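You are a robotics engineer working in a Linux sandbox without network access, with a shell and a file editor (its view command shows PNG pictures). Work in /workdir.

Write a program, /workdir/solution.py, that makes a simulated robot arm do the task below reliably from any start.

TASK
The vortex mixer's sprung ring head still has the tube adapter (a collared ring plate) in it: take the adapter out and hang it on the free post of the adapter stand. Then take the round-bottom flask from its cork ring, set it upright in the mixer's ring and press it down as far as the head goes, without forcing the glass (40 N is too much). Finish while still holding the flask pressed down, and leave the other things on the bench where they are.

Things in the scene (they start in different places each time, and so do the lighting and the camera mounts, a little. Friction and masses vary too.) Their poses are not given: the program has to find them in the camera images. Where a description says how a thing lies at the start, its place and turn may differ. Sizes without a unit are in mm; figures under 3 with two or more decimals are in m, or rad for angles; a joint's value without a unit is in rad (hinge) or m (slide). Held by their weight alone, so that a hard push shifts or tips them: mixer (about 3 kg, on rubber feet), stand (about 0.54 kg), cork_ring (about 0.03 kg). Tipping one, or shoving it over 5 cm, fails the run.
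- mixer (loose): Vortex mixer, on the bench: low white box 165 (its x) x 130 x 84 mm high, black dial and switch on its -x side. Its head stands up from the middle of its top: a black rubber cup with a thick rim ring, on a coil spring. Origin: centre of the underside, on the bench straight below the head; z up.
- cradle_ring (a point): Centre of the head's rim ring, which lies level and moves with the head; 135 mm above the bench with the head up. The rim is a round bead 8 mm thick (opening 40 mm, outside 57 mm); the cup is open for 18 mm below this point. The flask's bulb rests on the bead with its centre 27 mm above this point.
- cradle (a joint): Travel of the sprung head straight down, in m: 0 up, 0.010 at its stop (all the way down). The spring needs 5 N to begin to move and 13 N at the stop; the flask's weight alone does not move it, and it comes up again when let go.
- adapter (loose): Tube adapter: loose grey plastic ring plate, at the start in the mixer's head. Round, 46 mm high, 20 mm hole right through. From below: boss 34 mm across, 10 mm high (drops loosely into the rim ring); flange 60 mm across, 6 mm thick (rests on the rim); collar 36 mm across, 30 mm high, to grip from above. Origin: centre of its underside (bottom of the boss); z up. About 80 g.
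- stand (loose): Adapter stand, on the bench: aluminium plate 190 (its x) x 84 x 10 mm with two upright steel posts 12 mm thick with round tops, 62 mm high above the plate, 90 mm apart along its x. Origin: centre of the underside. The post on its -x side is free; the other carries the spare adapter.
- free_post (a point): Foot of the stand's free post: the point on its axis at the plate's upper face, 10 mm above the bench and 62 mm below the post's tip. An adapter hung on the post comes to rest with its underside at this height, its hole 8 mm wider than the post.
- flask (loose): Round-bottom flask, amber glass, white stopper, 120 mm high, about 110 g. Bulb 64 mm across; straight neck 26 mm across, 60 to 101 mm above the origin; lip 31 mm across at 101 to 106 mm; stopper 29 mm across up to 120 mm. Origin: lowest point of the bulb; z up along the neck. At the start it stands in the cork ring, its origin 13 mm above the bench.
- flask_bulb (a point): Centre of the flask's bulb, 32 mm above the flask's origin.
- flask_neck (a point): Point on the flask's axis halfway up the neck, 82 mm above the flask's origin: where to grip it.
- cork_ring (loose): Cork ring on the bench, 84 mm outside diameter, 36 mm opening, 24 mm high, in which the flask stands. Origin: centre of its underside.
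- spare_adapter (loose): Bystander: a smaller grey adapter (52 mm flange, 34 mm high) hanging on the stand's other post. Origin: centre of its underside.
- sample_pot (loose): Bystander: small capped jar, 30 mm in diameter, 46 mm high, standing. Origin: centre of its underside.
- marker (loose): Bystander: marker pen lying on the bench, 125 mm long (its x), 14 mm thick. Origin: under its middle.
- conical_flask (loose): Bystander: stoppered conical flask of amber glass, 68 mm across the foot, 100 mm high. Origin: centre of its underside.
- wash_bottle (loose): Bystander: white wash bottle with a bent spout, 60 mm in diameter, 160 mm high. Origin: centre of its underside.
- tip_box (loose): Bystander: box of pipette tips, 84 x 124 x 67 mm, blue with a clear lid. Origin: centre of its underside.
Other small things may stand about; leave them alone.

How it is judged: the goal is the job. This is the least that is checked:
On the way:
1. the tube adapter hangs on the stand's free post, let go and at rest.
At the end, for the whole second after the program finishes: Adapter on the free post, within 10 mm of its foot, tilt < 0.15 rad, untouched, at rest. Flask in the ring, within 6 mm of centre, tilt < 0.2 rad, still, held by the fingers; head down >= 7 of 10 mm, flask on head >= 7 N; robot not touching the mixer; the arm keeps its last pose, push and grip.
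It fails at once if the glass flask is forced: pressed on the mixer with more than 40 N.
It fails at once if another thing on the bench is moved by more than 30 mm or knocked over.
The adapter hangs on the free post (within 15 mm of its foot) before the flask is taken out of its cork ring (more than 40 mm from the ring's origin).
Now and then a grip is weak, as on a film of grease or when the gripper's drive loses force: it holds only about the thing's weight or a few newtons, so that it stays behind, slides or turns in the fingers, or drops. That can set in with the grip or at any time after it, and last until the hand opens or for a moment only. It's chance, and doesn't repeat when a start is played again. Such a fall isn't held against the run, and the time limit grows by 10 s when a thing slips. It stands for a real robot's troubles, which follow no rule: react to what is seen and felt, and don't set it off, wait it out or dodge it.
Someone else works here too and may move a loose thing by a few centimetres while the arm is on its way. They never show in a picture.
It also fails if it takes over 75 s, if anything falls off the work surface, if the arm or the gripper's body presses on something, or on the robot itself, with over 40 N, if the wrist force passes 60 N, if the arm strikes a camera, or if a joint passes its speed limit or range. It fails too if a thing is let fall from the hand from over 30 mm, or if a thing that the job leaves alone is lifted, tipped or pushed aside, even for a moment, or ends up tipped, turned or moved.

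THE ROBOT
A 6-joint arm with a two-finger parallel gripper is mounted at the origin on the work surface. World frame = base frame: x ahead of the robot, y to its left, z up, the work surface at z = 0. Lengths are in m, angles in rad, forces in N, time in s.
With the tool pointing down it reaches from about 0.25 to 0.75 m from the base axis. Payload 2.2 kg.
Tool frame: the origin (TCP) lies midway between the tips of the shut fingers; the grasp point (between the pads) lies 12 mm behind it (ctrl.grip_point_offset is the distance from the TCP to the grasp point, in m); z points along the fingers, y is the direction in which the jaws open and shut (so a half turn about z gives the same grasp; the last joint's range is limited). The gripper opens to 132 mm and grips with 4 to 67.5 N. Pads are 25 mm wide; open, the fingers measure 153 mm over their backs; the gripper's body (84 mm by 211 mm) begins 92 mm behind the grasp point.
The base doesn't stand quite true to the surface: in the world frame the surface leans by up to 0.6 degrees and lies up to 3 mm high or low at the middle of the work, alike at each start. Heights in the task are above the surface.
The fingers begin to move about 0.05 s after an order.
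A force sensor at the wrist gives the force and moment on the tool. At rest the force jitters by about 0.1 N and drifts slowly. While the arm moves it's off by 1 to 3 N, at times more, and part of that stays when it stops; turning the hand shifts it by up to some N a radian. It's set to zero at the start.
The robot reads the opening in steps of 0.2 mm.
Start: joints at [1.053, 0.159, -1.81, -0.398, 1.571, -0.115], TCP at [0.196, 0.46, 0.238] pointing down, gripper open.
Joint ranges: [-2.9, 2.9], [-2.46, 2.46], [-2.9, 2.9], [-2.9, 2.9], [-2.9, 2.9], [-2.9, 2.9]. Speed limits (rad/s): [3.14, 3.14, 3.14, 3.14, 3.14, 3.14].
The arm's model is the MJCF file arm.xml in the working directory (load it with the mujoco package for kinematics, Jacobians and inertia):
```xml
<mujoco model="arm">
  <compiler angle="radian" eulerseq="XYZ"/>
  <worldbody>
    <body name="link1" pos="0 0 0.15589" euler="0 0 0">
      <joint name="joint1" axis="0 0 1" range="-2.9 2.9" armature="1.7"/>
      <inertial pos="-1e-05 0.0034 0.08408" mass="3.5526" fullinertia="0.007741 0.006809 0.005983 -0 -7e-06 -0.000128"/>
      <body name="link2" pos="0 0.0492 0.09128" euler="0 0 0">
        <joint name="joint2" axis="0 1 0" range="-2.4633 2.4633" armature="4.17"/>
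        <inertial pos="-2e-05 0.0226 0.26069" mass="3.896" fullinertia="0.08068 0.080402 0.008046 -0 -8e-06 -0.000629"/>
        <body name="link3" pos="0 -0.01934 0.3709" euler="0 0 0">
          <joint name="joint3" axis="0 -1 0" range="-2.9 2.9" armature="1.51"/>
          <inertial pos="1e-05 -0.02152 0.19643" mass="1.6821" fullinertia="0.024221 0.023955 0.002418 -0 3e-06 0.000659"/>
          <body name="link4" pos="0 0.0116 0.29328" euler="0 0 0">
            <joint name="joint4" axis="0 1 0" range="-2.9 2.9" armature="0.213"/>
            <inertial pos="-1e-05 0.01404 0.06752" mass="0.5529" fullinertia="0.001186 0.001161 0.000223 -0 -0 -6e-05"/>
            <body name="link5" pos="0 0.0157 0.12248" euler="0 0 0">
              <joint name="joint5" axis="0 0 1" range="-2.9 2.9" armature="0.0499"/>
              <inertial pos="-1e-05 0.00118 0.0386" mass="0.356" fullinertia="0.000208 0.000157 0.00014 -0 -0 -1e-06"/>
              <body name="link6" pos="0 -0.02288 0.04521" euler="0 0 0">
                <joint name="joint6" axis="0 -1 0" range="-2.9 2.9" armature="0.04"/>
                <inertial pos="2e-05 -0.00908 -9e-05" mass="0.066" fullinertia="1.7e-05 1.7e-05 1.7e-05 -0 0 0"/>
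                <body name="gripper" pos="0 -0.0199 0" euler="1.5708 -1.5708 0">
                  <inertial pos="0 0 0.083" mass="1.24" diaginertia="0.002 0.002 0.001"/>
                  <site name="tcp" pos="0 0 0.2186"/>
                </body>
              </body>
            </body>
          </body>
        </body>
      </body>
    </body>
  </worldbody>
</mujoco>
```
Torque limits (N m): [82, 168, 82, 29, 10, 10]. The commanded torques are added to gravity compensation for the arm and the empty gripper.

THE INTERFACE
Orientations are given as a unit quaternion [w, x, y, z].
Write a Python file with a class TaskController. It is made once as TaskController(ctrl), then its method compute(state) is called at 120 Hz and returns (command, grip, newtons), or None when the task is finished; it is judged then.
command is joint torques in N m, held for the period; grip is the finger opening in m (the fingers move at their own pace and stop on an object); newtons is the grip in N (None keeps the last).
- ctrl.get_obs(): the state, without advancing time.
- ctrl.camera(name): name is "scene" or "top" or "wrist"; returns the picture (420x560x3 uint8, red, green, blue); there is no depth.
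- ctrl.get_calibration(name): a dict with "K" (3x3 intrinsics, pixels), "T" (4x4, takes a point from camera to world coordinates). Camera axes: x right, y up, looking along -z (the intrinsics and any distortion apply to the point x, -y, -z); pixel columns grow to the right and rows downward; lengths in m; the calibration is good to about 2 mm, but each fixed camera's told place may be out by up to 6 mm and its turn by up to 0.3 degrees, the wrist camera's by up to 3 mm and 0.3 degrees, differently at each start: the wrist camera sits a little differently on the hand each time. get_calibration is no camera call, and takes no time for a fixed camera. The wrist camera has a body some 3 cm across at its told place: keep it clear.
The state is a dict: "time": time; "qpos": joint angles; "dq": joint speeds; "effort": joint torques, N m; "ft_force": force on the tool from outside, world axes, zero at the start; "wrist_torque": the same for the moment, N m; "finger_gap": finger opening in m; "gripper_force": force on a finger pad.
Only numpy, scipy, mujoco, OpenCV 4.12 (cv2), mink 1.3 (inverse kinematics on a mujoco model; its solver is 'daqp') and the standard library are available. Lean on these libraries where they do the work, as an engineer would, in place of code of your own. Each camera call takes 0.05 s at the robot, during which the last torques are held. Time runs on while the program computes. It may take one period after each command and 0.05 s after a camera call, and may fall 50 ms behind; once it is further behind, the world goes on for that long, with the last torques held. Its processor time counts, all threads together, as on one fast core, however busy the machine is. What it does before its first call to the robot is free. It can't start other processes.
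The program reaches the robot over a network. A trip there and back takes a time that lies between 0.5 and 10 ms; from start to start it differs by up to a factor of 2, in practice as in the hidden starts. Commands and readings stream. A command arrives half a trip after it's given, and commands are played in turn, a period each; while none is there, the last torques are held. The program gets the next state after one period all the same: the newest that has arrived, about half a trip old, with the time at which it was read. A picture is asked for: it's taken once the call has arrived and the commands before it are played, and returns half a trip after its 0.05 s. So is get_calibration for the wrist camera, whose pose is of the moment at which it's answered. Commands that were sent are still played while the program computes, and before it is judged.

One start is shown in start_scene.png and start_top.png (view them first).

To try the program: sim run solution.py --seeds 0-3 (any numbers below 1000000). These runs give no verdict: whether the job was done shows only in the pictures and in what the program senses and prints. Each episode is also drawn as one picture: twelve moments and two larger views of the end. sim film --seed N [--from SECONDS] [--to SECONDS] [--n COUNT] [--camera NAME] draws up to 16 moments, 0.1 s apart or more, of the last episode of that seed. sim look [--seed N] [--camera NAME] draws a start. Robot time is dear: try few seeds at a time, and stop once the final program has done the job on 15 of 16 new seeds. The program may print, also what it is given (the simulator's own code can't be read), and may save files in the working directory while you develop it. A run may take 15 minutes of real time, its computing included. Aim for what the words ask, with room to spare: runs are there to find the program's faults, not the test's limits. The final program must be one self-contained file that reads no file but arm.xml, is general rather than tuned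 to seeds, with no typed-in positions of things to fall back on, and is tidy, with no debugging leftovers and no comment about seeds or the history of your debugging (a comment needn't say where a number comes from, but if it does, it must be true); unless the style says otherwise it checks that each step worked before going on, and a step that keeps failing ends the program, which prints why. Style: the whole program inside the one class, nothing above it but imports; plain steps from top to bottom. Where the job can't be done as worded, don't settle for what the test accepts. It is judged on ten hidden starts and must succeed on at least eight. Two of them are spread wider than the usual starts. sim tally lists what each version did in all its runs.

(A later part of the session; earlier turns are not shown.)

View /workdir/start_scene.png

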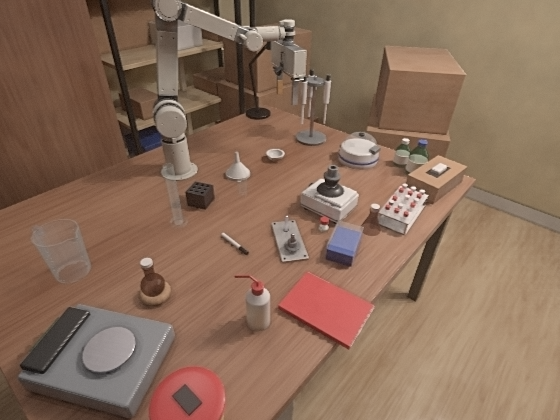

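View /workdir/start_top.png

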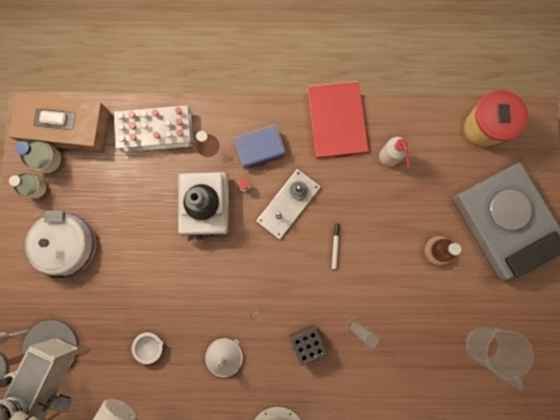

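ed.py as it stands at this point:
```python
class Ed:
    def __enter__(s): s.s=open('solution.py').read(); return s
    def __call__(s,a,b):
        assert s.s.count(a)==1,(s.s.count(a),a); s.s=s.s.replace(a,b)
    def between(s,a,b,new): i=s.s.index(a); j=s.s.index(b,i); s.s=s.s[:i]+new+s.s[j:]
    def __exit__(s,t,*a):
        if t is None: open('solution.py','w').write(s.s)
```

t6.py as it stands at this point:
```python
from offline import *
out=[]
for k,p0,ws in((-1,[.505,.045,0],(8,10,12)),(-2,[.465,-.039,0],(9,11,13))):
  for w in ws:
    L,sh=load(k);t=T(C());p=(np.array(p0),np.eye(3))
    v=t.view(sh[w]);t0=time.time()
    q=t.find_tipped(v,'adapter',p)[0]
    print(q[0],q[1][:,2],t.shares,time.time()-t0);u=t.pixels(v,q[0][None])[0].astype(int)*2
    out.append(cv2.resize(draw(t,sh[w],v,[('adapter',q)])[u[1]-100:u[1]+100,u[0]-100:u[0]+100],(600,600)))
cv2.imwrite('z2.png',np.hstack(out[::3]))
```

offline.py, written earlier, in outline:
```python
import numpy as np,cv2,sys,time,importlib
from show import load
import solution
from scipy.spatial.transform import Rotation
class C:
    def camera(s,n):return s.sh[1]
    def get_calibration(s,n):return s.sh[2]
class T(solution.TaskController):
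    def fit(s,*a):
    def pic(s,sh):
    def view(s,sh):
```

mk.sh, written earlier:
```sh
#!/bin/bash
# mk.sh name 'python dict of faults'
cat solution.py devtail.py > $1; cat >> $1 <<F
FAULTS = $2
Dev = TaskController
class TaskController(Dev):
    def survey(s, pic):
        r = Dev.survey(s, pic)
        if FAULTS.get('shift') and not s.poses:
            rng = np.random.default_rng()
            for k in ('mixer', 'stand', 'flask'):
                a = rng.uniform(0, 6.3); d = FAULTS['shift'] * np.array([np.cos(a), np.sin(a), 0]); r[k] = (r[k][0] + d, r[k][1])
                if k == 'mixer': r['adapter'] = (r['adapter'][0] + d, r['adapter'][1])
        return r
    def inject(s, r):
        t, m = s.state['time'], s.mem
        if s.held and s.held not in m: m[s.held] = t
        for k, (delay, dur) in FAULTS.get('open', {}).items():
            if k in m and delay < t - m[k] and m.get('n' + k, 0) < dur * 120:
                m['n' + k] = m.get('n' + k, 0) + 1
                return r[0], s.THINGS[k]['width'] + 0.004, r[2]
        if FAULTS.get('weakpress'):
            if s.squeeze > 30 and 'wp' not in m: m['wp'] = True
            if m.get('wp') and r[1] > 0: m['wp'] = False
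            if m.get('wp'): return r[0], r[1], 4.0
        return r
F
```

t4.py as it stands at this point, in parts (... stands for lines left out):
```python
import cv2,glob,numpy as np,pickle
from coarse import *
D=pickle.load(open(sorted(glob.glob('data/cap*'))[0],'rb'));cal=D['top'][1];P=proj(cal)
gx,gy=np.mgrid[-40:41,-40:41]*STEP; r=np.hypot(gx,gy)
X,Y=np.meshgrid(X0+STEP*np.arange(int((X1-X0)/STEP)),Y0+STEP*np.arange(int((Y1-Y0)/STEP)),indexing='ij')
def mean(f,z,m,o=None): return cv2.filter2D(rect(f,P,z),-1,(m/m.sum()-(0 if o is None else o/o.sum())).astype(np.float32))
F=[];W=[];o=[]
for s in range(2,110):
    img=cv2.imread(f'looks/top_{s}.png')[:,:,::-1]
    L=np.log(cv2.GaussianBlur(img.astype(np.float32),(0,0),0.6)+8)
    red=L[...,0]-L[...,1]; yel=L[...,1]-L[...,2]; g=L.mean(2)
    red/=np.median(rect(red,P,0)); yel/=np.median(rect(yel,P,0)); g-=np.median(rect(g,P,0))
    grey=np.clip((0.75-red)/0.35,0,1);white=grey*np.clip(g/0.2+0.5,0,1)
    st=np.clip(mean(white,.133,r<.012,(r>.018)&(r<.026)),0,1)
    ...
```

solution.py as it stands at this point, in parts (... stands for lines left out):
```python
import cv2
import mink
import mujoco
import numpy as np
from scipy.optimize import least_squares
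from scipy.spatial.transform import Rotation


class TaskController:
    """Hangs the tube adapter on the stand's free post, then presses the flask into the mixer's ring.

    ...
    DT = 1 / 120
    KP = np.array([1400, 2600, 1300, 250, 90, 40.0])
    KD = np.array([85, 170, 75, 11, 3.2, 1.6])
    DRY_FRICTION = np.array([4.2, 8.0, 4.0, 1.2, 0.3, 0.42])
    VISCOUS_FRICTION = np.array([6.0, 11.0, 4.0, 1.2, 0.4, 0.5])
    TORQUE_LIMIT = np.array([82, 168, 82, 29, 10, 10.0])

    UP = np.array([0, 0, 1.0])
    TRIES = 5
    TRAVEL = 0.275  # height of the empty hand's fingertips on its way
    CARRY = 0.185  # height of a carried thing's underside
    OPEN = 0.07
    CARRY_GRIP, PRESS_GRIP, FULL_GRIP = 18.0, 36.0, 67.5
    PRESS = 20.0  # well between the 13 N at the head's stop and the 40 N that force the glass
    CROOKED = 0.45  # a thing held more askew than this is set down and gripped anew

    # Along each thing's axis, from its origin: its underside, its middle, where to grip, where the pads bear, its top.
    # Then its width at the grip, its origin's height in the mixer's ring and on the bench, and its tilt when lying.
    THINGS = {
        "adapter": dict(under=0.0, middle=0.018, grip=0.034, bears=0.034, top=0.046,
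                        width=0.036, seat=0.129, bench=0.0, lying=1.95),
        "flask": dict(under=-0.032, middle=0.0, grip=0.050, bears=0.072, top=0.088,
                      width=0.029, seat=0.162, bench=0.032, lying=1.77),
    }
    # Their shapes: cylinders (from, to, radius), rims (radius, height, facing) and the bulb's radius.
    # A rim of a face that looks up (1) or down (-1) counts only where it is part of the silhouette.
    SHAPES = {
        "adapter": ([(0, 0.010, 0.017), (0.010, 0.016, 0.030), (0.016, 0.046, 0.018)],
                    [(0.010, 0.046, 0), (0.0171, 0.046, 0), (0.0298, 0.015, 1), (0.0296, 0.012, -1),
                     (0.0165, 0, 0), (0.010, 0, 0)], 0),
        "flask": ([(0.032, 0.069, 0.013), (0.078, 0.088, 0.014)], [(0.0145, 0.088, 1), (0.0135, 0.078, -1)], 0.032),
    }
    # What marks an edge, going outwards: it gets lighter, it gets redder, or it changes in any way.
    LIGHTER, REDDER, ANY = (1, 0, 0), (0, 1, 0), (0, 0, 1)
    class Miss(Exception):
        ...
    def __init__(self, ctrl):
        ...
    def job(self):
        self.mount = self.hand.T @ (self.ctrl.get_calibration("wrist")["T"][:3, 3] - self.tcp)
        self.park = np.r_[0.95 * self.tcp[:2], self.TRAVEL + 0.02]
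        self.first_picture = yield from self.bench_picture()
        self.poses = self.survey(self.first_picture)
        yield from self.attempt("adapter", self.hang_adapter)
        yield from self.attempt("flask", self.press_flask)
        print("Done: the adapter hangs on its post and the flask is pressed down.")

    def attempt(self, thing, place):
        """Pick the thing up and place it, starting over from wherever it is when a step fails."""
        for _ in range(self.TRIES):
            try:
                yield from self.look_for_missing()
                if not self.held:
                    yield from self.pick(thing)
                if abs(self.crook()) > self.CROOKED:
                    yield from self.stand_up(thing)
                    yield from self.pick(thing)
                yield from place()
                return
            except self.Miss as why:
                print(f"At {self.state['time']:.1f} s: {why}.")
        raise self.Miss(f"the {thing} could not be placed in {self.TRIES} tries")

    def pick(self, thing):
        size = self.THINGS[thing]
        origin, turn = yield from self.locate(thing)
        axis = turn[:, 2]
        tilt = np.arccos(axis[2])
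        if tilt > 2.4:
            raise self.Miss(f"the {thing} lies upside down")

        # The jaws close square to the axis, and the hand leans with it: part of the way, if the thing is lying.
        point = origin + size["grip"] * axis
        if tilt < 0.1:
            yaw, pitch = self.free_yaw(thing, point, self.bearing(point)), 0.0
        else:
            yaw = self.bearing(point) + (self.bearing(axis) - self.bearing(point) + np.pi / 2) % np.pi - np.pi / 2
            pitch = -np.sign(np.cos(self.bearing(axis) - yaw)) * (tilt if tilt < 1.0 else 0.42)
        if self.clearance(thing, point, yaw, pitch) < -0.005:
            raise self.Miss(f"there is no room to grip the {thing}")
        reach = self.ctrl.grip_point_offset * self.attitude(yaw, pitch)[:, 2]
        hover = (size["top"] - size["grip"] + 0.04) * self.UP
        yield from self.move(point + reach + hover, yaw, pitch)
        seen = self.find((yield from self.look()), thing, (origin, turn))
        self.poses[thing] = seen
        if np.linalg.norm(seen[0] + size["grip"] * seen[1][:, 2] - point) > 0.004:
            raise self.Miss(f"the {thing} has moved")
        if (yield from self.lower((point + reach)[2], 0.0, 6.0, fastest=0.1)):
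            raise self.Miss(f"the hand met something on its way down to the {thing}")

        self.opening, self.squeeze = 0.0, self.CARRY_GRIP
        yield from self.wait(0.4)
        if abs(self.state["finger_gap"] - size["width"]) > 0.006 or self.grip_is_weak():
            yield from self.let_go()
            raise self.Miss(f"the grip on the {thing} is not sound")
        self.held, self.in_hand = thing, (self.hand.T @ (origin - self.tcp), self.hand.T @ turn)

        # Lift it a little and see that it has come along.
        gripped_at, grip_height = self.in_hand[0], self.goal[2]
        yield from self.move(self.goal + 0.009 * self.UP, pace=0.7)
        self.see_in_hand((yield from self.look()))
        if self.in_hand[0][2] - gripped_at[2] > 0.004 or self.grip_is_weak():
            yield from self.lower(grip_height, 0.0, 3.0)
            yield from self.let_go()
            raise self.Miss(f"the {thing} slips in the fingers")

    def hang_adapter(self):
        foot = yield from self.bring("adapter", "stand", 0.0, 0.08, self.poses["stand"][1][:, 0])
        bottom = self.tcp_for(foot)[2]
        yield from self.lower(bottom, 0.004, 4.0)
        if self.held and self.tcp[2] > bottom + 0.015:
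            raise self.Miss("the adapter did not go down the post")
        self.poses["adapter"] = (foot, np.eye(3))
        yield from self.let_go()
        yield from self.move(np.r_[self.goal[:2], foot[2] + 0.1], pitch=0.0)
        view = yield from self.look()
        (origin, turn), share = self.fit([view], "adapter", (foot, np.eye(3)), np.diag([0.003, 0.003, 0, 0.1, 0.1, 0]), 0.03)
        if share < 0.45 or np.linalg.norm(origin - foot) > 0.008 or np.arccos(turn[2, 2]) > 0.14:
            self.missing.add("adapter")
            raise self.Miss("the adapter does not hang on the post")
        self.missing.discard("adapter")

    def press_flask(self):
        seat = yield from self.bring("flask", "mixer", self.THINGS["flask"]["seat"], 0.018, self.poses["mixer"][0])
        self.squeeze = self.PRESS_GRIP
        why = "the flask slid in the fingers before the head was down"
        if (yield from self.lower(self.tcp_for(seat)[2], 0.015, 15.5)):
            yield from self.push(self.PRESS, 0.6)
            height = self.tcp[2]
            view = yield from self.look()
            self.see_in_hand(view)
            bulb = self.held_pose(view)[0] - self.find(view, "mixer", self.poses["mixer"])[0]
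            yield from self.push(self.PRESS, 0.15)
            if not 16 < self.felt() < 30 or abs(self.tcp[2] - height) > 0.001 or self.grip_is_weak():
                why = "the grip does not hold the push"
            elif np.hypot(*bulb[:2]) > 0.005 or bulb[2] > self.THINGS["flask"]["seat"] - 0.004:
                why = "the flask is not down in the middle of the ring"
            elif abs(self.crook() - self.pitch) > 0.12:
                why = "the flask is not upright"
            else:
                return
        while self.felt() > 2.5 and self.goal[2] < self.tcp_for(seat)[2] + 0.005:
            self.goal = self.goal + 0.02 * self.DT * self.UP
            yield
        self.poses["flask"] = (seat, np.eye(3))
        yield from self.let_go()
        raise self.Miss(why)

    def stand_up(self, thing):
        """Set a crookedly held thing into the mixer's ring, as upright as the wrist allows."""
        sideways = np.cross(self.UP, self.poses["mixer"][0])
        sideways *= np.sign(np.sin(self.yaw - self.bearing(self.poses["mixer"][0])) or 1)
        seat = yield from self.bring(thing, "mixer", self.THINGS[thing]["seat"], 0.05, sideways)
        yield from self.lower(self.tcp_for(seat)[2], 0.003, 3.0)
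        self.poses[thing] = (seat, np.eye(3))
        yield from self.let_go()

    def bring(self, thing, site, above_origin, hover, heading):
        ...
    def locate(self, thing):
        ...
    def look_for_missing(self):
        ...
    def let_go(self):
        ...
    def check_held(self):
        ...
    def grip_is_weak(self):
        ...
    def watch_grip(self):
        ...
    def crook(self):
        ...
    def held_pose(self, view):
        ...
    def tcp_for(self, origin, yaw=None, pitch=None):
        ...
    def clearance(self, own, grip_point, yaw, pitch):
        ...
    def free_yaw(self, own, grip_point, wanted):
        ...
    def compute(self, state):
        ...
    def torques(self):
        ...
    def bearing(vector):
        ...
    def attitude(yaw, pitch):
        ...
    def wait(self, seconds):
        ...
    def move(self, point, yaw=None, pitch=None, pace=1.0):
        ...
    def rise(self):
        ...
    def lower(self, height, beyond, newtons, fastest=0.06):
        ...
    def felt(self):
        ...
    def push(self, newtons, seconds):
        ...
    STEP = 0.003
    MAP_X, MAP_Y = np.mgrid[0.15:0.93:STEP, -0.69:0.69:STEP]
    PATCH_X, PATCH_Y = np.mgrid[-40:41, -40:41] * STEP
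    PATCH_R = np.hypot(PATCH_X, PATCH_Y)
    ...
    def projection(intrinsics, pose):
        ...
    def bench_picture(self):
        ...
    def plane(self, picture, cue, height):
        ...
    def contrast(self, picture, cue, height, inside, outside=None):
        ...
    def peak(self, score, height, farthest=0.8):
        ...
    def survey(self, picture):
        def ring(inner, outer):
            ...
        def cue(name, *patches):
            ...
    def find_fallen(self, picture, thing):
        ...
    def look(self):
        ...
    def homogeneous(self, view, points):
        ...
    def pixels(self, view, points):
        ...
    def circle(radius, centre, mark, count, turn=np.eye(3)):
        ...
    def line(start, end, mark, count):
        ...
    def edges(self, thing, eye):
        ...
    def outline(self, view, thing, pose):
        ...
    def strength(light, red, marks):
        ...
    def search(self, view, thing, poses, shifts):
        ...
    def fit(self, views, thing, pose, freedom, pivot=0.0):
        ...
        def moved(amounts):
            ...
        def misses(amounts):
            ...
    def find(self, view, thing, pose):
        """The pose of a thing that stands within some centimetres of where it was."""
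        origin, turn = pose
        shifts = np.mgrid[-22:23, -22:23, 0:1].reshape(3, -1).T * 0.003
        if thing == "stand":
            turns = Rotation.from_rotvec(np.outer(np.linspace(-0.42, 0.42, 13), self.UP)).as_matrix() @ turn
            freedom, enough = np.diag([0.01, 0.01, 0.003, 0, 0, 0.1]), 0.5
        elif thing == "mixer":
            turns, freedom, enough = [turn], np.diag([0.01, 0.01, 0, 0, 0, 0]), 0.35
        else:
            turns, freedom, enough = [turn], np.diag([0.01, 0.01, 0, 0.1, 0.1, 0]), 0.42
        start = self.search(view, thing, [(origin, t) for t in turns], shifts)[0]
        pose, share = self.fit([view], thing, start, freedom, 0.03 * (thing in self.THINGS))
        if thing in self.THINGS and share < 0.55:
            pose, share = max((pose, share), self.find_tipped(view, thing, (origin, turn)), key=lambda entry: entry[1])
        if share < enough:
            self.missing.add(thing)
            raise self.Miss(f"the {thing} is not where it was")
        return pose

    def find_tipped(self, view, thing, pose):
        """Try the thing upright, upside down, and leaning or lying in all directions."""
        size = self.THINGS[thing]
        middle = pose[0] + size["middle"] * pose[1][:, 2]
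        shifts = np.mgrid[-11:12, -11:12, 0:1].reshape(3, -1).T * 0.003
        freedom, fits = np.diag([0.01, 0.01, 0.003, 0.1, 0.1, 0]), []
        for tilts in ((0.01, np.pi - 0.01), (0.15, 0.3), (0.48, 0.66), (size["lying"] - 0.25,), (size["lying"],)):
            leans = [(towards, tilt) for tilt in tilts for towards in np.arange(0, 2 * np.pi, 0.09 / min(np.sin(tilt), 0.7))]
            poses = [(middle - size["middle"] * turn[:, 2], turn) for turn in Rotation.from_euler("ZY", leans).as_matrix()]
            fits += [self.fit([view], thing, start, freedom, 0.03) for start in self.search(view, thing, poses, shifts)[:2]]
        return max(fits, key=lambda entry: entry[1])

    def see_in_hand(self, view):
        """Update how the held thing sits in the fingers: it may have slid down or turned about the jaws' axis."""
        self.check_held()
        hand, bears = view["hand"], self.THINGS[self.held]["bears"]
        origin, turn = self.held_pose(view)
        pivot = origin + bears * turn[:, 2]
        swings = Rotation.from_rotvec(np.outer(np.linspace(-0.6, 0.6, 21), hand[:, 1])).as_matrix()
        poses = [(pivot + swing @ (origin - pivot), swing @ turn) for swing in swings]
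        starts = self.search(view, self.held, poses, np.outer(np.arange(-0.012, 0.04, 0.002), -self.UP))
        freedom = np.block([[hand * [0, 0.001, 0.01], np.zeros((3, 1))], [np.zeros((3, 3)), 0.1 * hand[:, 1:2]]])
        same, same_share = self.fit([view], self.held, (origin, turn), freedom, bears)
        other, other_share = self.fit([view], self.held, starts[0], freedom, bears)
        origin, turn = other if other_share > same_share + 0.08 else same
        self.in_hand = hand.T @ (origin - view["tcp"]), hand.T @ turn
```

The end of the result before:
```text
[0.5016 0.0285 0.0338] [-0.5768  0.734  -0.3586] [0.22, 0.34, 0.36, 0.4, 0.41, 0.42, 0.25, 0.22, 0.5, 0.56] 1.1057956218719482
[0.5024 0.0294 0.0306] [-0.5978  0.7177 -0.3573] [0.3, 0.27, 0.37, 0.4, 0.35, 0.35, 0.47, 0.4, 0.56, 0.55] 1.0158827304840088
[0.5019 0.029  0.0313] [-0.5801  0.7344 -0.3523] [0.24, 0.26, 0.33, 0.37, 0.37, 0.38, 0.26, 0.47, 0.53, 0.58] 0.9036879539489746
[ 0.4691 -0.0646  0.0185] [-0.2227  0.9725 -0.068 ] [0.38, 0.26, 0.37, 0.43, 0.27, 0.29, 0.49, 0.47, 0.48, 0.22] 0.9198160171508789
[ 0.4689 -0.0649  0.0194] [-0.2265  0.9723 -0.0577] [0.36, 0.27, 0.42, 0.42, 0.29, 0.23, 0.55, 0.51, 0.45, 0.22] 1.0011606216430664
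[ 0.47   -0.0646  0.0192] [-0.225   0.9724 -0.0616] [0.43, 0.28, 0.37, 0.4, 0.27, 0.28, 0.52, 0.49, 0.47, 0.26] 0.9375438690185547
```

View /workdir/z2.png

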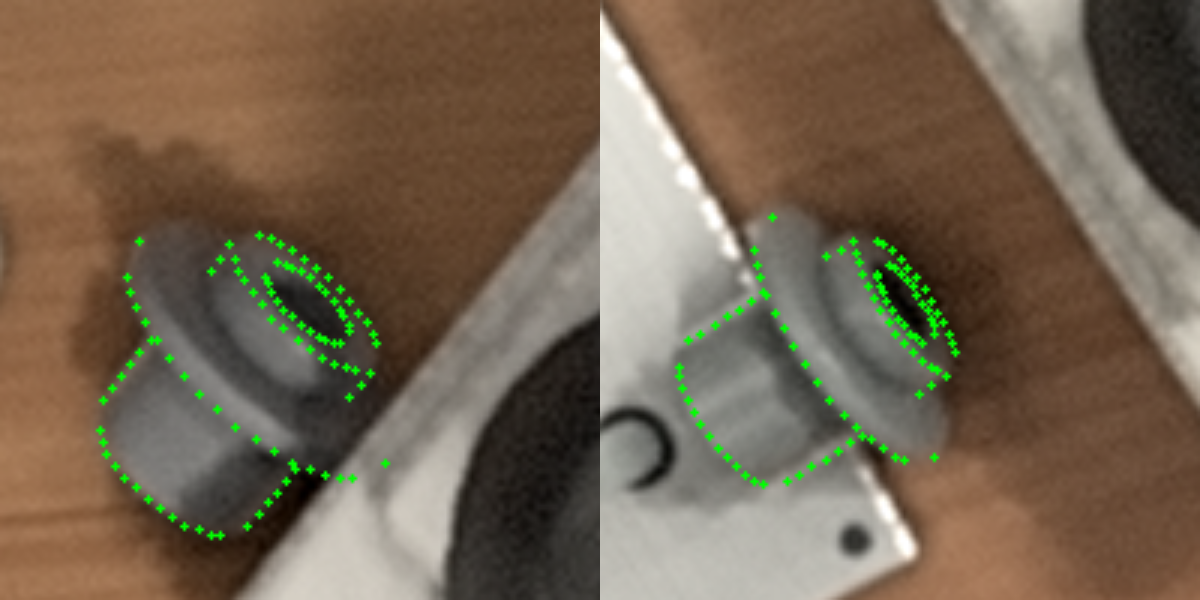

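```bash
cd /workdir; python - <<'E'
from ed import Ed
with Ed() as rep:
    rep("[(0, 0.010, 0.017), (0.010, 0.016, 0.030), (0.016, 0.046, 0.018)]","[(0, 0.010, 0.017), (0.012, 0.015, 0.030), (0.016, 0.046, 0.018)]")
E
python t6.py | cut -c1-150; ./mk.sh dev_a.py "dict(open={'adapter': (2.0, 0.1)})"; ./mk.sh dev_b.py "dict(open={'flask': (2.3, 0.12)})"; sim run dev_a.py --seeds 5,6 | tee log3.txt;  sim run dev_b.py --seeds 3,8 | grep -v "^     \. [0-9]\.\|^     \. 1[0-7]\."| tee log4.txt
```

```text
[0.5018 0.0288 0.0316] [-0.5662  0.7413 -0.3605] [0.3, 0.34, 0.36, 0.4, 0.38, 0.42, 0.26, 0.34, 0.53, 0.49] 0.6848680973052979
[0.5016 0.0286 0.0312] [-0.5577  0.744  -0.3679] [0.3, 0.27, 0.37, 0.4, 0.36, 0.35, 0.3, 0.38, 0.53, 0.52] 0.7719821929931641
[0.5018 0.0288 0.0322] [-0.5675  0.7384 -0.3643] [0.3, 0.26, 0.33, 0.37, 0.37, 0.38, 0.33, 0.31, 0.55, 0.47] 0.7064218521118164
[ 0.4688 -0.0647  0.0185] [-0.2237  0.9728 -0.0604] [0.38, 0.21, 0.37, 0.43, 0.27, 0.29, 0.53, 0.53, 0.47, 0.27] 0.7215292453765869
[ 0.4704 -0.0646  0.0197] [-0.2457  0.9659 -0.0818] [0.36, 0.22, 0.42, 0.42, 0.29, 0.23, 0.53, 0.55, 0.5, 0.23] 0.6259958744049072
[ 0.47   -0.0649  0.0195] [-0.2219  0.9713 -0.086 ] [0.43, 0.31, 0.37, 0.4, 0.27, 0.28, 0.58, 0.54, 0.43, 0.23] 0.7521729469299316
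seed 5: ran (35.83 s, 0.74 s of it while the program computed)
  peaks (forces smoothed over 0.04 s; joint_speed as a share of its limit): {'wrist_N': 22.83, 'joint_speed': 0.57}
  printed:
     . 3.1 #1 find adapter [ 0.4572 -0.1666  0.129 ] [0.0027 0.0078 1.    ] [0.89] 
     . 5.0 #2 find adapter [ 0.4547 -0.1692  0.129 ] [-0.0027  0.0117  0.9999] [0.83] 
     . 6.1 #3 find adapter [ 0.4568 -0.1688  0.129 ] [-0.0033  0.0162  0.9999] [0.82] 
     . 6.1 #3 located adapter [ 0.4546 -0.1664  0.129 ] [-0.0011  0.0121  0.9999] [-0.0025 -0.0014  0.    ]
     . 6.4 #4 find adapter [ 0.4551 -0.1667  0.129 ] [-0.0078  0.0207  0.9998] [0.84] 
     . 7.6 #4 lower False 0.0004 [-0.161  -0.2436 -0.0292]
     . 8.4 #5 inhand [ 0.0001 -0.      0.0236] -0.006 [0.64, 0.64]
     . 10.1 #5 WEAK adapter 1.7074 67.5
     . 10.3 #5 weak over None 0.0 18.0
    At 10.6 s: the thing has dropped from the fingers.
     . 12.5 #7 fallen [0.498 0.336 0.   ]
     . 14.0 #8 find adapter [0.4973 0.3373 0.    ] [0.0055 0.0088 0.9999] [0.82] 
     . 14.8 #9 find adapter [0.4952 0.3365 0.    ] [0.0058 0.0036 1.    ] [0.71] 
     . 14.8 #9 located adapter [0.4974 0.3368 0.01  ] [0.0008 0.0128 0.9999] [-0.0025 -0.0014  0.    ]
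     . 15.7 #10 find adapter [0.4978 0.3373 0.01  ] [-0.006  -0.0107  0.9999] [0.65] 
     . 16.9 #10 lower False 0.0006 [-0.2172 -0.0727  0.2855]
     . 17.7 #11 inhand [-0.0002  0.0002  0.0233] -0.0067 [0.54, 0.56]
     . 19.4 #12 inhand [-0.0012  0.      0.0229] 0.0228 [0.49, 0.49]
     . 19.4 #12 find stand [0.4971 0.3387 0.0104] [0. 0. 1.] [0.68] 
     . 20.3 #13 inhand [-0.001   0.      0.0226] 0.0165 [0.5, 0.49]
     . 20.3 #13 find stand [0.4972 0.3388 0.0082] [0. 0. 1.] [0.61] 
     . 22.2 #13 lower True 0.0023 [-0.9115 -0.3303  4.3714]
     . 25.4 #15 find flask [0.6572 0.0288 0.045 ] [0.0052 0.0008 1.    ] [0.94] 
     . 26.2 #16 find flask [0.6569 0.029  0.045 ] [ 0.0171 -0.0015  0.9999] [0.82] 
     . 26.2 #16 located flask [0.6569 0.029  0.0421] [0.0077 0.0003 1.    ] [-0.0025 -0.0014  0.    ]
     . 26.8 #17 find flask [0.6566 0.0291 0.0421] [ 0.0167 -0.0012  0.9999] [0.8] 
     . 28.3 #17 lower False 0.0007 [ 0.112   0.0552 -0.0547]
     . 29.1 #18 inhand [-0.0011 -0.      0.0392] 0.0146 [0.7, 0.7]
     . 31.2 #19 inhand [-0.0011 -0.0001  0.039 ] 0.0137 [0.56, 0.56]
     . 31.2 #19 find mixer [ 0.4535 -0.1671 -0.    ] [0. 0. 1.] [0.88] 
     . 31.8 #20 inhand [-0.      0.0002  0.0396] -0.0008 [0.42, 0.42]
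     . 31.8 #20 find mixer [ 0.4536 -0.1671 -0.    ] [0. 0. 1.] [0.83] 
     . 33.6 #20 lower True -0.0121 [-2.0586  2.3499 15.9343]
     . 34.4 #21 inhand [-0.0024  0.0002  0.0392] 0.033 [0.48, 0.46]
     . 34.4 #21 find mixer [ 0.4537 -0.1673 -0.    ] [0. 0. 1.] [0.7] 
    Done: the adapter hangs on its post and the flask is pressed down.
    /workdir/data/run_1799221651803779146.pkl F [-2.6806  2.7518 23.761 ]
seed 6: ran (42.96 s, 1.12 s of it while the program computed)
  peaks (forces smoothed over 0.04 s; joint_speed as a share of its limit): {'wrist_N': 5.74, 'joint_speed': 0.57}
  printed:
     . 3.7 #1 find adapter [ 0.5308 -0.339   0.129 ] [ 0.0052 -0.0016  1.    ] [0.86] 
     . 5.6 #2 find adapter [ 0.5301 -0.3383  0.129 ] [-0.0039  0.0048  1.    ] [0.85] 
     . 6.6 #3 find adapter [ 0.5303 -0.3388  0.129 ] [-0.0125  0.0068  0.9999] [0.84] 
     . 6.6 #3 located adapter [ 0.5311 -0.3382  0.1306] [-0.0049  0.0042  1.    ] [ 0.0002 -0.001   0.    ]
     . 6.9 #4 find adapter [ 0.5313 -0.3385  0.1306] [-0.0137  0.0085  0.9999] [0.79] 
     . 8.1 #4 lower False 0.0007 [ 0.1264 -0.2152 -0.0437]
     . 8.9 #5 inhand [0.0005 0.0002 0.0238] -0.0201 [0.7, 0.7]
     . 10.5 #5 WEAK adapter 1.7667 67.5
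     . 10.7 #5 weak over None 0.0 18.0
    At 11.1 s: the thing has dropped from the fingers.
     . 13.2 #7 fallen [0.549 0.228 0.   ]
     . 14.9 #8 find adapter [0.547  0.2298 0.    ] [-0.0028  0.0155  0.9999] [0.69] 
     . 15.7 #9 find adapter [0.545  0.2288 0.    ] [-0.0067  0.007   1.    ] [0.71] 
     . 15.7 #9 located adapter [0.548  0.2297 0.0121] [-0.0224  0.011   0.9997] [ 0.0002 -0.001   0.    ]
     . 16.6 #10 find adapter [0.5482 0.2297 0.0121] [-0.0144 -0.0013  0.9999] [0.59] 
     . 17.7 #10 lower False 0.0006 [-0.0219  0.0485 -0.1818]
     . 18.6 #11 inhand [-0.0019  0.0007  0.0229] 0.0457 [0.5, 0.52]
     . 20.0 #12 inhand [-0.0008  0.0009  0.0231] 0.0118 [0.64, 0.68]
     . 20.0 #12 find stand [0.5466 0.232  0.0108] [0. 0. 1.] [0.72] 
     . 20.9 #13 inhand [-0.0007  0.0008  0.023 ] 0.0099 [0.56, 0.61]
     . 20.9 #13 find stand [0.5468 0.2321 0.0099] [0. 0. 1.] [0.67] 
     . 22.9 #13 lower True 0.0022 [-1.2075 -0.2562  4.252 ]
     . 25.7 #15 find flask [0.6455 0.0906 0.045 ] [ 0.007  -0.0025  1.    ] [1.0] 
     . 26.5 #16 find flask [0.6448 0.0903 0.045 ] [ 0.0161 -0.0027  0.9999] [0.87] 
     . 26.5 #16 located flask [0.6452 0.0904 0.045 ] [ 0.0107 -0.0021  0.9999] [ 0.0002 -0.001   0.    ]
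     . 27.1 #17 find flask [0.6449 0.0903 0.045 ] [ 0.0181 -0.0027  0.9998] [0.87] 
     . 28.6 #17 lower False 0.0007 [-0.0596  0.167   0.042 ]
     . 29.4 #18 inhand [-0.0012  0.0004  0.0392] 0.0165 [0.59, 0.59]
     . 31.8 #19 inhand [-0.0003  0.0002  0.0387] 0.0038 [0.51, 0.51]
     . 31.8 #19 find mixer [ 0.5305 -0.3389  0.0016] [0. 0. 1.] [0.77] 
     . 32.3 #20 inhand [0.0002 0.0003 0.0387] -0.0027 [0.55, 0.55]
     . 32.3 #20 find mixer [ 0.5306 -0.339   0.0016] [0. 0. 1.] [0.77] 
     . 34.2 #20 lower False -0.0135 [-0.9371 -0.9493  6.0435]
    At 34.7 s: the flask slid in the fingers before the head was down.
     . 36.0 #21 find flask [ 0.5307 -0.3386  0.1636] [-0.0095 -0.0039  0.9999] [0.92] 
     . 36.8 #22 find flask [ 0.5302 -0.3381  0.1612] [ 0.0109 -0.0072 -0.9999] [0.54, 0.62, 0.7, 0.56, 0.44, 0.28, 0.22, 0.34, 0.38, 0.25, 0.24] 
     . 36.8 #22 located flask [ 0.5308 -0.3386  0.1646] [ 0.0097 -0.0115 -0.9999] [ 0.0002 -0.001   0.    ]
    At 36.8 s: the flask lies upside down.
     . 37.9 #23 find flask [ 0.5307 -0.3386  0.1646] [ 0.0066 -0.0107 -0.9999] [0.93] 
     . 38.6 #24 find flask [ 0.5307 -0.3385  0.1646] [ 0.006  -0.0253 -0.9997] [0.66] 
     . 38.6 #24 located flask [ 0.5308 -0.3386  0.1647] [ 0.0079 -0.0216 -0.9997] [ 0.0002 -0.001   0.    ]
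    At 38.6 s: the flask lies upside down.
     . 39.4 #25 find flask [ 0.5309 -0.3388  0.1647] [ 0.0068 -0.0197 -0.9998] [0.95] 
     . 40.1 #26 find flask [ 0.5308 -0.3386  0.1647] [ 0.008  -0.0537 -0.9985] [0.61] 
     . 40.1 #26 located flask [ 0.5307 -0.3387  0.1645] [ 0.0079 -0.0324 -0.9994] [ 0.0002 -0.001   0.    ]
    At 40.1 s: the flask lies upside down.
     . 40.9 #27 find flask [ 0.5308 -0.3386  0.1645] [ 0.0058 -0.0303 -0.9995] [0.91] 
     . 41.6 #28 find flask [ 0.5309 -0.3389  0.1639] [ 0.0214 -0.2043 -0.9787] [0.66] 
    At 41.6 s: the flask moved between the views.
    Giving up: the flask could not be placed in 5 tries.
    /workdir/data/run_1799221651728599997.pkl F [-0.1535  0.0329  0.7598]
seed 5 drawn, picture: /workdir/pics/film_16_5.png
seed 6 drawn, picture: /workdir/pics/film_16_6.png
2 run
seed 3: ran (39.0 s, 1.52 s of it while the program computed)
  peaks (forces smoothed over 0.04 s; joint_speed as a share of its limit): {'wrist_N': 21.06, 'joint_speed': 0.57}
  printed:
     . 18.2 #11 lower False 0.0007 [ 0.5016 -0.2844  0.1837]
     . 19.1 #12 inhand [-0.0011  0.0008  0.0386] 0.0144 [0.69, 0.69]
     . 21.0 #12 WEAK flask 4.8679 67.5
     . 21.2 #12 weak over None 0.0 18.0
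    At 22.4 s: the thing has dropped from the fingers.
     . 23.9 #14 fallen [0.624 0.156 0.032]
     . 25.7 #15 find flask [0.6176 0.1818 0.0282] [-0.026   0.1769  0.9839] [0.49, 0.75, 0.57, 0.84, 0.83, 0.51, 0.45, 0.39, 0.34, 0.44, 0.34] MOVED
     . 26.9 #16 find flask [0.6184 0.174  0.0309] [ 0.0228 -0.0316  0.9992] [0.37, 0.87, 0.73, 0.52, 0.56, 0.48, 0.49, 0.46, 0.41, 0.44, 0.42] 
    At 26.9 s: the flask moved between the views.
     . 28.6 #17 find flask [0.619  0.1747 0.0309] [ 0.0141 -0.0353  0.9993] [0.95] 
     . 29.4 #18 find flask [0.6184 0.1743 0.0309] [ 0.024  -0.0331  0.9992] [0.87] 
     . 29.4 #18 located flask [0.6186 0.1744 0.0313] [ 0.0205 -0.0335  0.9992] [-0.0003 -0.      0.    ]
     . 30.1 #19 find flask [0.6186 0.1741 0.0313] [ 0.022  -0.0322  0.9992] [0.88] 
     . 31.5 #19 lower False 0.0007 [-0.0656  0.316  -0.2752]
     . 32.4 #20 inhand [-0.001  -0.0015  0.0383] 0.0135 [0.52, 0.52]
     . 34.5 #21 inhand [-0.0004 -0.0024  0.0385] 0.0045 [0.49, 0.49]
     . 34.5 #21 find mixer [0.4393 0.3859 0.0031] [0. 0. 1.] [0.7] 
     . 35.0 #22 inhand [-0.0012 -0.0024  0.0383] 0.0167 [0.51, 0.5]
     . 35.0 #22 find mixer [0.4395 0.3858 0.0031] [0. 0. 1.] [0.7] 
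     . 36.8 #22 lower True -0.0106 [-3.0017 -1.7626 16.1337]
     . 37.5 #23 inhand [-0.002  -0.0023  0.0379] 0.0275 [0.51, 0.51]
     . 37.5 #23 find mixer [0.4397 0.3859 0.0031] [0. 0. 1.] [0.7] 
    Done: the adapter hangs on its post and the flask is pressed down.
    /workdir/data/run_1799221880979053553.pkl F [-3.289  -2.249  22.1075]
seed 8: ran (34.85 s, 0.69 s of it while the program computed)
  peaks (forces smoothed over 0.04 s; joint_speed as a share of its limit): {'wrist_N': 22.8, 'joint_speed': 0.57}
  printed:
     . 19.2 #11 lower False 0.0008 [0.0729 0.0852 0.2329]
     . 20.1 #12 inhand [-0.001   0.0001  0.039 ] 0.0128 [0.6, 0.6]
     . 22.0 #12 WEAK flask 4.8735 67.5
     . 22.2 #12 weak over None 0.0 18.0
    At 22.5 s: the thing has dropped from the fingers.
     . 24.4 #14 fallen [0.531 0.075 0.162]
     . 26.3 #15 find flask [0.5196 0.0722 0.162 ] [-0.0108 -0.0141  0.9998] [0.56] 
     . 27.0 #16 find flask [0.5259 0.0735 0.1621] [-0.0842 -0.0375  0.9957] [0.72] 
     . 27.0 #16 located flask [0.5263 0.0734 0.1635] [-0.0842 -0.0301  0.996 ] [0.0006 0.0003 0.    ]
     . 27.3 #17 find flask [0.5262 0.0734 0.1635] [-0.0828 -0.0382  0.9958] [0.7] 
     . 28.7 #17 lower False 0.0005 [-0.0046 -0.0454  0.0969]
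     . 29.5 #18 inhand [ 0.0033 -0.0012  0.0391] -0.0743 [0.62, 0.65]
     . 30.2 #19 inhand [ 0.0027 -0.0013  0.0389] -0.0658 [0.61, 0.61]
     . 30.2 #19 find mixer [0.526  0.0729 0.0008] [0. 0. 1.] [0.92] 
     . 30.8 #20 inhand [ 0.0035 -0.0014  0.039 ] -0.0759 [0.59, 0.59]
     . 30.8 #20 find mixer [0.5263 0.0725 0.0008] [0. 0. 1.] [0.81] 
     . 32.6 #20 lower True -0.0089 [-2.9783  1.856  16.2587]
     . 33.4 #21 inhand [ 0.0027 -0.0013  0.0388] -0.0653 [0.55, 0.55]
     . 33.4 #21 find mixer [0.5266 0.073  0.0008] [0. 0. 1.] [0.83] 
    Done: the adapter hangs on its post and the flask is pressed down.
    /workdir/data/run_1799221880978972351.pkl F [-3.8015  2.1165 23.483 ]
seed 3 drawn, picture: /workdir/pics/film_18_3.png
seed 8 drawn, picture: /workdir/pics/film_18_8.png
2 run
```

```bash
cd /workdir; python show.py -4 27 38.7
```

View /workdir/p.png

View /workdir/z.png

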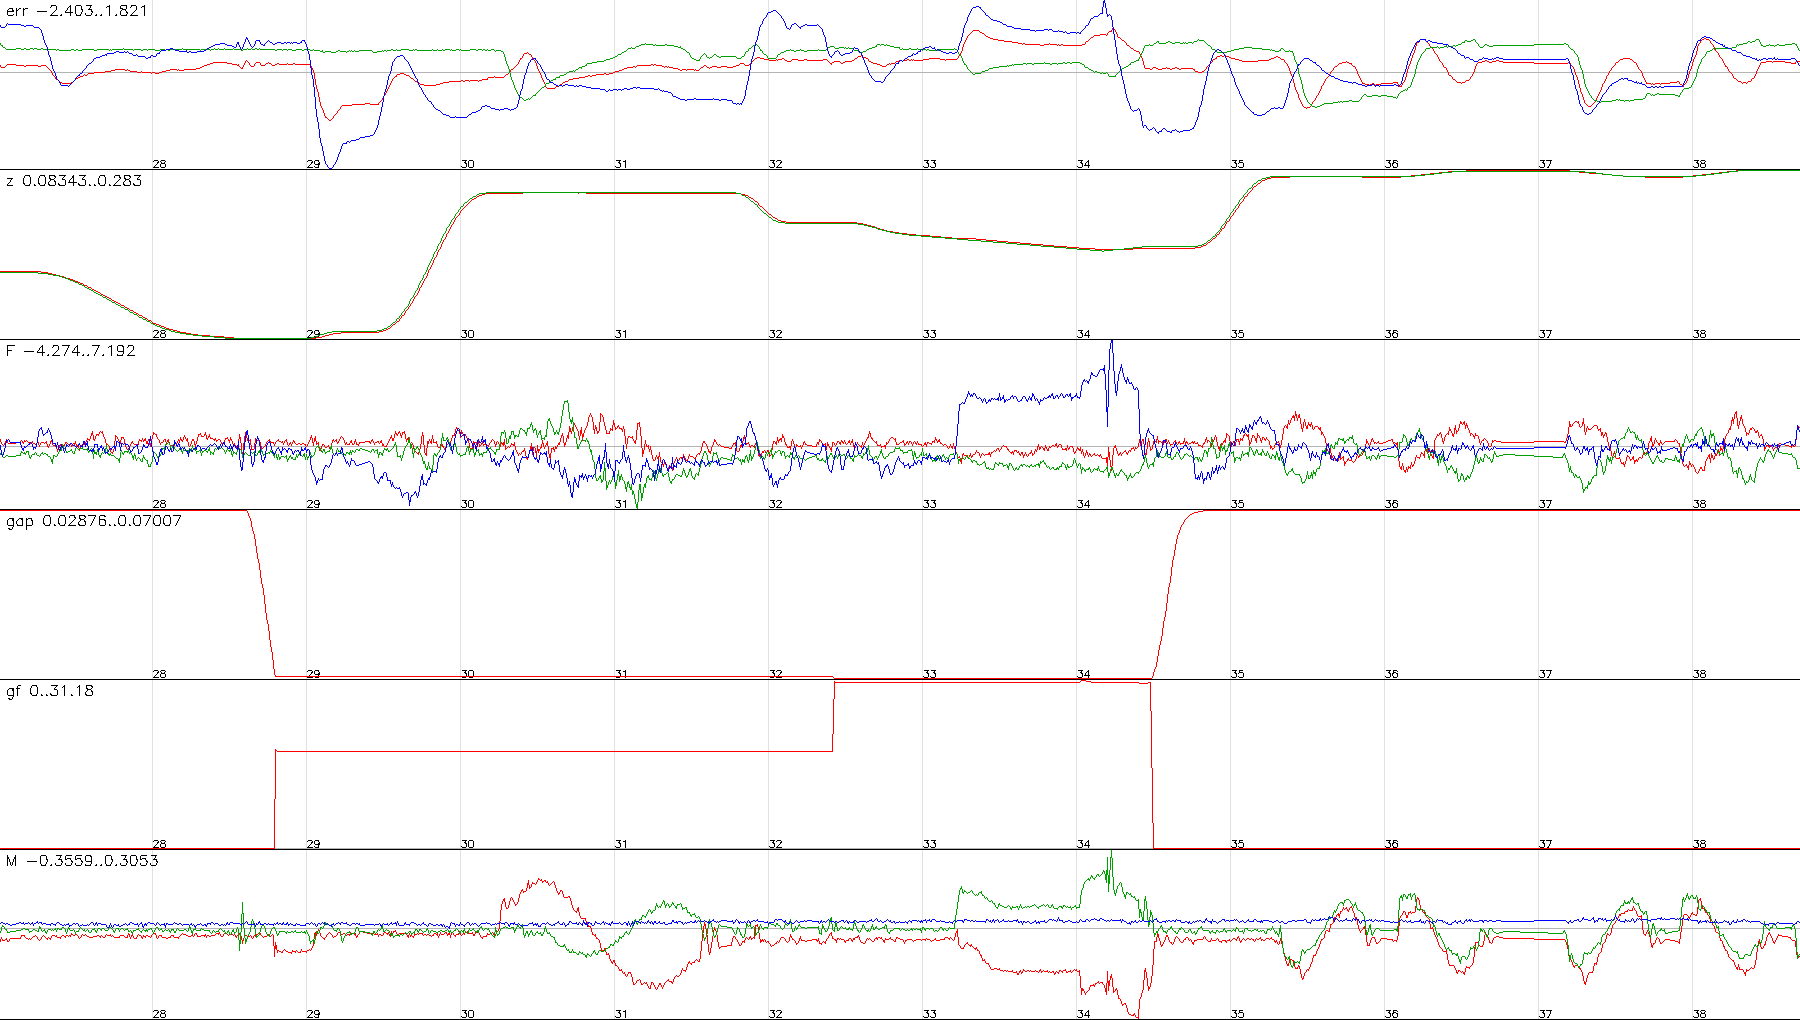

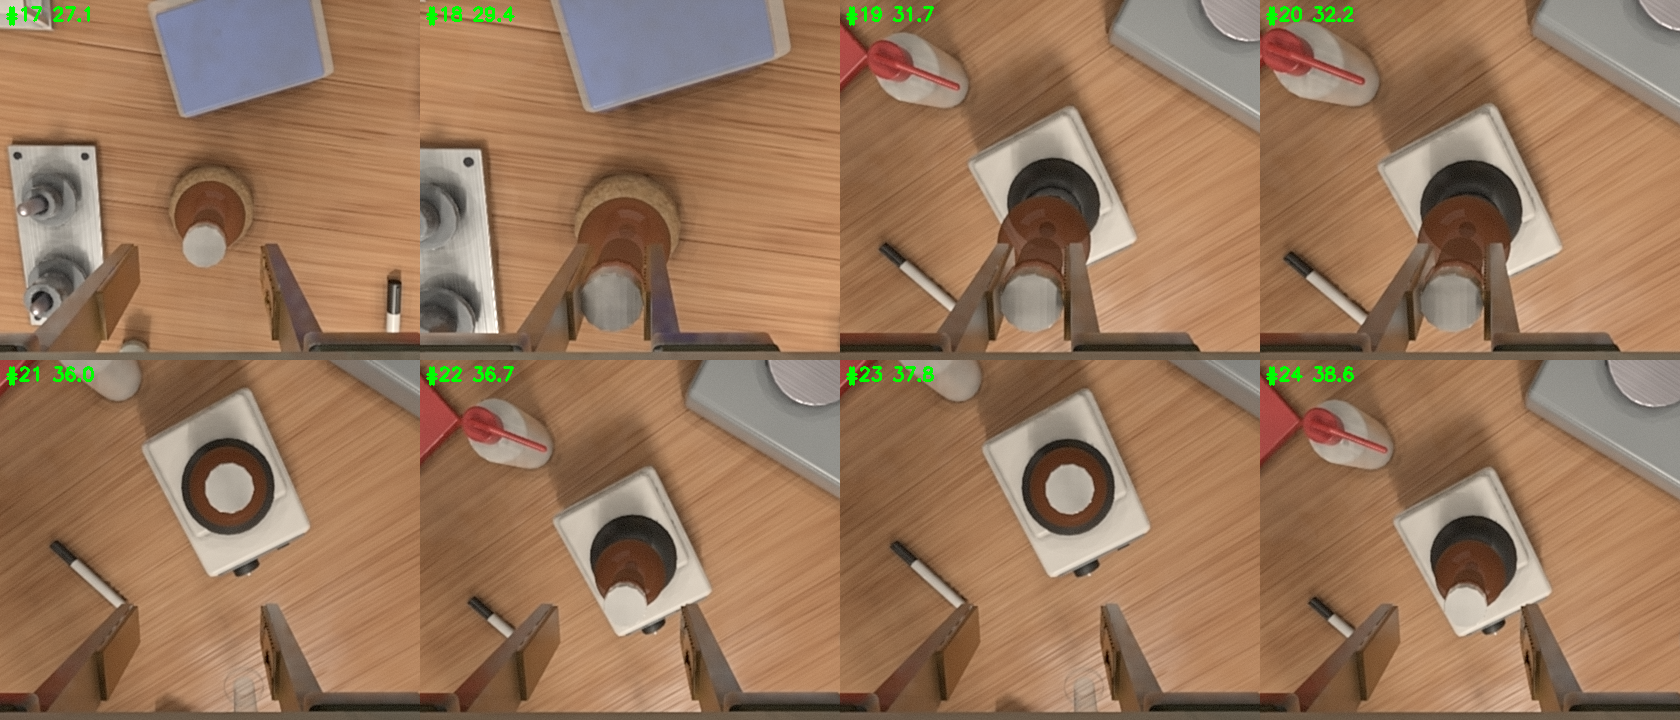

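```bash
cd /workdir; python - <<'E'
from ed import Ed
with Ed() as rep:
    rep("18.0, 36.0, 67.5","24.0, 36.0, 67.5")
    rep("TRIES = 5","TRIES = 6")
    rep("on the bench, and its tilt when lying.","on the bench,\n    # and the groups of tilts at which it can come to rest (the flask rights itself unless a ring holds it).")
    rep("width=0.036, seat=0.129, bench=0.0, lying=1.95),","width=0.036, seat=0.129, bench=0.0,\n                        tilts=[(0.01,), (0.15, 0.3), (0.48, 0.66), (1.7,), (1.95,), (3.13,)]),")
    rep("width=0.029, seat=0.162, bench=0.032, lying=1.77),","width=0.029, seat=0.162, bench=0.032,\n                      tilts=[(0.01,), (0.12, 0.24), (0.36, 0.5), (0.65, 0.82, 1.0)]),")
    rep('''top=0.046,
                        width''','''top=0.046, width''')
    rep('''top=0.088,
                      width''','''top=0.088, width''')
    rep('''seat=0.129, bench=0.0,
                        tilts''','''
                        seat=0.129, bench=0.0, tilts''')
    rep('''seat=0.162, bench=0.032,
                      tilts''','''
                      seat=0.162, bench=0.032, tilts''')
    rep.s=rep.s.replace(", \n",",\n")
    rep('''((0.01, np.pi - 0.01), (0.15, 0.3), (0.48, 0.66), (size["lying"] - 0.25,), (size["lying"],))''','size["tilts"]')
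    rep("Try the thing upright, upside down, and leaning or lying in all directions.","The best fit among all the ways in which the thing can rest, and its share of matched outline.")
    rep('''            pose, share = max((pose, share), self.find_tipped(view, thing, (origin, turn)), key=lambda entry: entry[1])
''','''            tipped, tipped_share = self.find_tipped(view, thing, (origin, turn))
            if tipped_share > share + 0.06:
                pose, share = tipped, tipped_share
''')
    rep("np.mgrid[-22:23, -22:23, 0:1]","np.mgrid[-24:25, -24:25, 0:1]")
    rep("if tilt < 0.1:","if tilt < 0.06:")
    rep("(tilt if tilt < 1.0 else 0.42)","min(tilt, 0.42)")
    rep("the hand leans with it: part of the way, if the thing is lying.","the hand leans with it as far as is safe near the bench.")
    rep("np.block([[hand * [0, 0.001, 0.01], np.zeros((3, 1))], [np.zeros((3, 3)), 0.1 * hand[:, 1:2]]])","block_diag(hand * [0, 0.001, 0.01], hand * [0.02, 0.1, 0])")
    rep("from scipy.optimize","from scipy.linalg import block_diag\nfrom scipy.optimize")
    rep("abs(self.crook() - self.pitch) > 0.12:","np.arccos(turn[2, 2]) > 0.12:")
    rep('''            bulb = self.held_pose(view)[0] - self.find(view, "mixer", self.poses["mixer"])[0]
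''','''            bulb, turn = self.held_pose(view)
            bulb = bulb - self.find(view, "mixer", self.poses["mixer"])[0]
''')
    rep.between('''        yield from self.attempt("adapter"''','''        print("Done''','''        yield from self.attempt(self.hang_adapter, "the adapter could not be hung on the post")
        yield from self.attempt(self.press_flask, "the flask could not be pressed down")
''')
    old_pick=rep.s[rep.s.index("    def pick("):rep.s.index("    def hang_adapter")]
    rep.between("    def attempt(","    def press_flask",'''    def attempt(self, step, failure):
        """Run a step, starting it over from wherever things now are when part of it fails."""
        for _ in range(self.TRIES):
            try:
                yield from self.look_for_missing()
                return (yield from step())
            except self.Miss as why:
                print(f"At {self.state['time']:.1f} s: {why}.")
        raise self.Miss(f"{failure} in {self.TRIES} tries")

    def hang_adapter(self):
        at_post = not self.held and np.linalg.norm(self.poses["adapter"][0] - self.poses["stand"][0]) < 0.025
        if at_post:
            yield from self.rise()
            yield from self.move(np.r_[self.poses["stand"][0][:2], self.TRAVEL], self.bearing(self.poses["stand"][0]), 0.0)
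            if (yield from self.adapter_hangs()):
                return
        yield from self.take("adapter")
        foot = yield from self.bring("adapter", "stand", 0.0, 0.08, self.poses["stand"][1][:, 0])
        bottom = self.tcp_for(foot)[2]
        yield from self.lower(bottom, 0.004, 4.0)
        if self.held and self.tcp[2] > bottom + 0.015:
            raise self.Miss("the adapter did not go down the post")
        self.poses["adapter"] = (foot, np.eye(3))
        yield from self.let_go()
        if not (yield from self.adapter_hangs()):
            self.missing.add("adapter")
            raise self.Miss("the adapter does not hang on the post")
        self.missing.discard("adapter")

    def adapter_hangs(self):
        yield from self.move(np.r_[self.goal[:2], 0.11], pitch=0.0)
        view = yield from self.look()
        self.poses["stand"] = self.find(view, "stand", self.poses["stand"])
        foot = self.poses["stand"][0]
        (origin, turn), share = self.fit([view], "adapter", (foot, np.eye(3)), np.diag([0.003, 0.003, 0, 0.1, 0.1, 0]), 0.03)
        return share > 0.42 and np.linalg.norm(origin - foot) < 0.008 and np.arccos(turn[2, 2]) < 0.14

''')
    rep('''    def press_flask(self):
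''','''    def press_flask(self):
        yield from self.take("flask")
''')
    rep("    def stand_up(",'''    def take(self, thing):
        """Get the thing into the hand, nearly in line with the fingers."""
        if not self.held:
            yield from self.pick(thing)
        if abs(self.crook()) > self.CROOKED:
            yield from self.stand_up(thing)
            yield from self.pick(thing)

'''+old_pick+"    def stand_up(")
E
sed -i 's/    def survey(s, pic):/    def survey(s, pic):/' mk.sh
python - <<'E'
import cv2,glob,numpy as np,pickle
from offline import *
D=pickle.load(open(sorted(glob.glob('data/cap*'))[0],'rb'));rows=[]
for s in range(2,110):
    t=T(C());t.poses=t.survey(t.pic([0,cv2.imread(f'looks/top_{s}.png')[...,::-1],D['top'][1]]));P=t.poses;w=t.bearing(P['stand'][1][:,0]);g=P['stand'][0]+[0,0,.034]
    y=t.free_yaw('adapter',g,w);f=P['flask'][0]+[0,0,.05];yf=t.free_yaw('flask',f,t.bearing(f))
    rows.append([s,y-w,y-t.bearing(g),t.clearance('adapter',g,y,0),t.clearance('adapter',g,w,0),yf-t.bearing(f),t.clearance('flask',f,yf,0),np.hypot(*P['mixer'][0][:2]),np.hypot(*f[:2]),np.hypot(*g[:2])])
R=np.array(rows);print(R[np.argsort(R[:,4])[:6]]);print(R[np.argsort(R[:,6])[:3]]);print(R[np.argsort(-R[:,7])[:3]]);print(R[np.argsort(R[:,9])[:3]]);print(R[np.argsort(-abs(R[:,2]))[:3]])
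E
```

```text
[[108.       0.2722   0.314    0.031    0.0137   0.       0.2491   0.447    0.4786   0.4083]
 [ 57.      -0.6703  -1.413    0.0341   0.0143   0.       0.061    0.4809   0.6452   0.5532]
 [ 33.       0.1815   0.       0.0335   0.0231   0.       0.3726   0.6419   0.585    0.4819]
 [ 40.      -0.0686   0.157    0.0346   0.0367   0.       0.1477   0.5535   0.5636   0.4954]
 [ 12.       0.0433   0.157    0.0397   0.0399   0.       0.3801   0.5104   0.6414   0.46  ]
 [ 89.       0.0096   0.       0.0406   0.0402   0.       0.4302   0.5395   0.6535   0.5542]]
[[48.     -0.055  -0.628   0.0579  0.0566  0.      0.0289  0.5643  0.6709  0.5534]
 [14.      0.0346 -0.314   0.0573  0.0564  0.157   0.0291  0.5413  0.6966  0.4915]
 [74.      0.018   0.157   0.2216  0.2221  0.      0.0294  0.636   0.6595  0.4901]]
[[60.      0.0486  0.      0.171   0.169   0.      0.2334  0.7379  0.4505  0.5241]
 [26.      0.0315 -0.157   0.2062  0.2068  0.      0.1562  0.7148  0.5567  0.6069]
 [88.     -0.032   0.      0.17    0.1713  0.      0.1443  0.7097  0.5616  0.4682]]
[[108.       0.2722   0.314    0.031    0.0137   0.       0.2491   0.447    0.4786   0.4083]
 [ 58.      -0.0707   0.471    0.179    0.1765   0.       0.1715   0.4299   0.6804   0.4131]
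 [ 42.       0.0294   0.942    0.2099   0.2127   0.       0.1808   0.6096   0.6354   0.4347]]
[[57.     -0.6703 -1.413   0.0341  0.0143  0.      0.061   0.4809  0.6452  0.5532]
 [22.     -0.0409 -1.099   0.2793  0.2768  0.      0.1463  0.6604  0.6284  0.6112]
 [35.      0.0627 -1.099   0.3431  0.3466  0.      0.111   0.5035  0.582   0.5428]]
```

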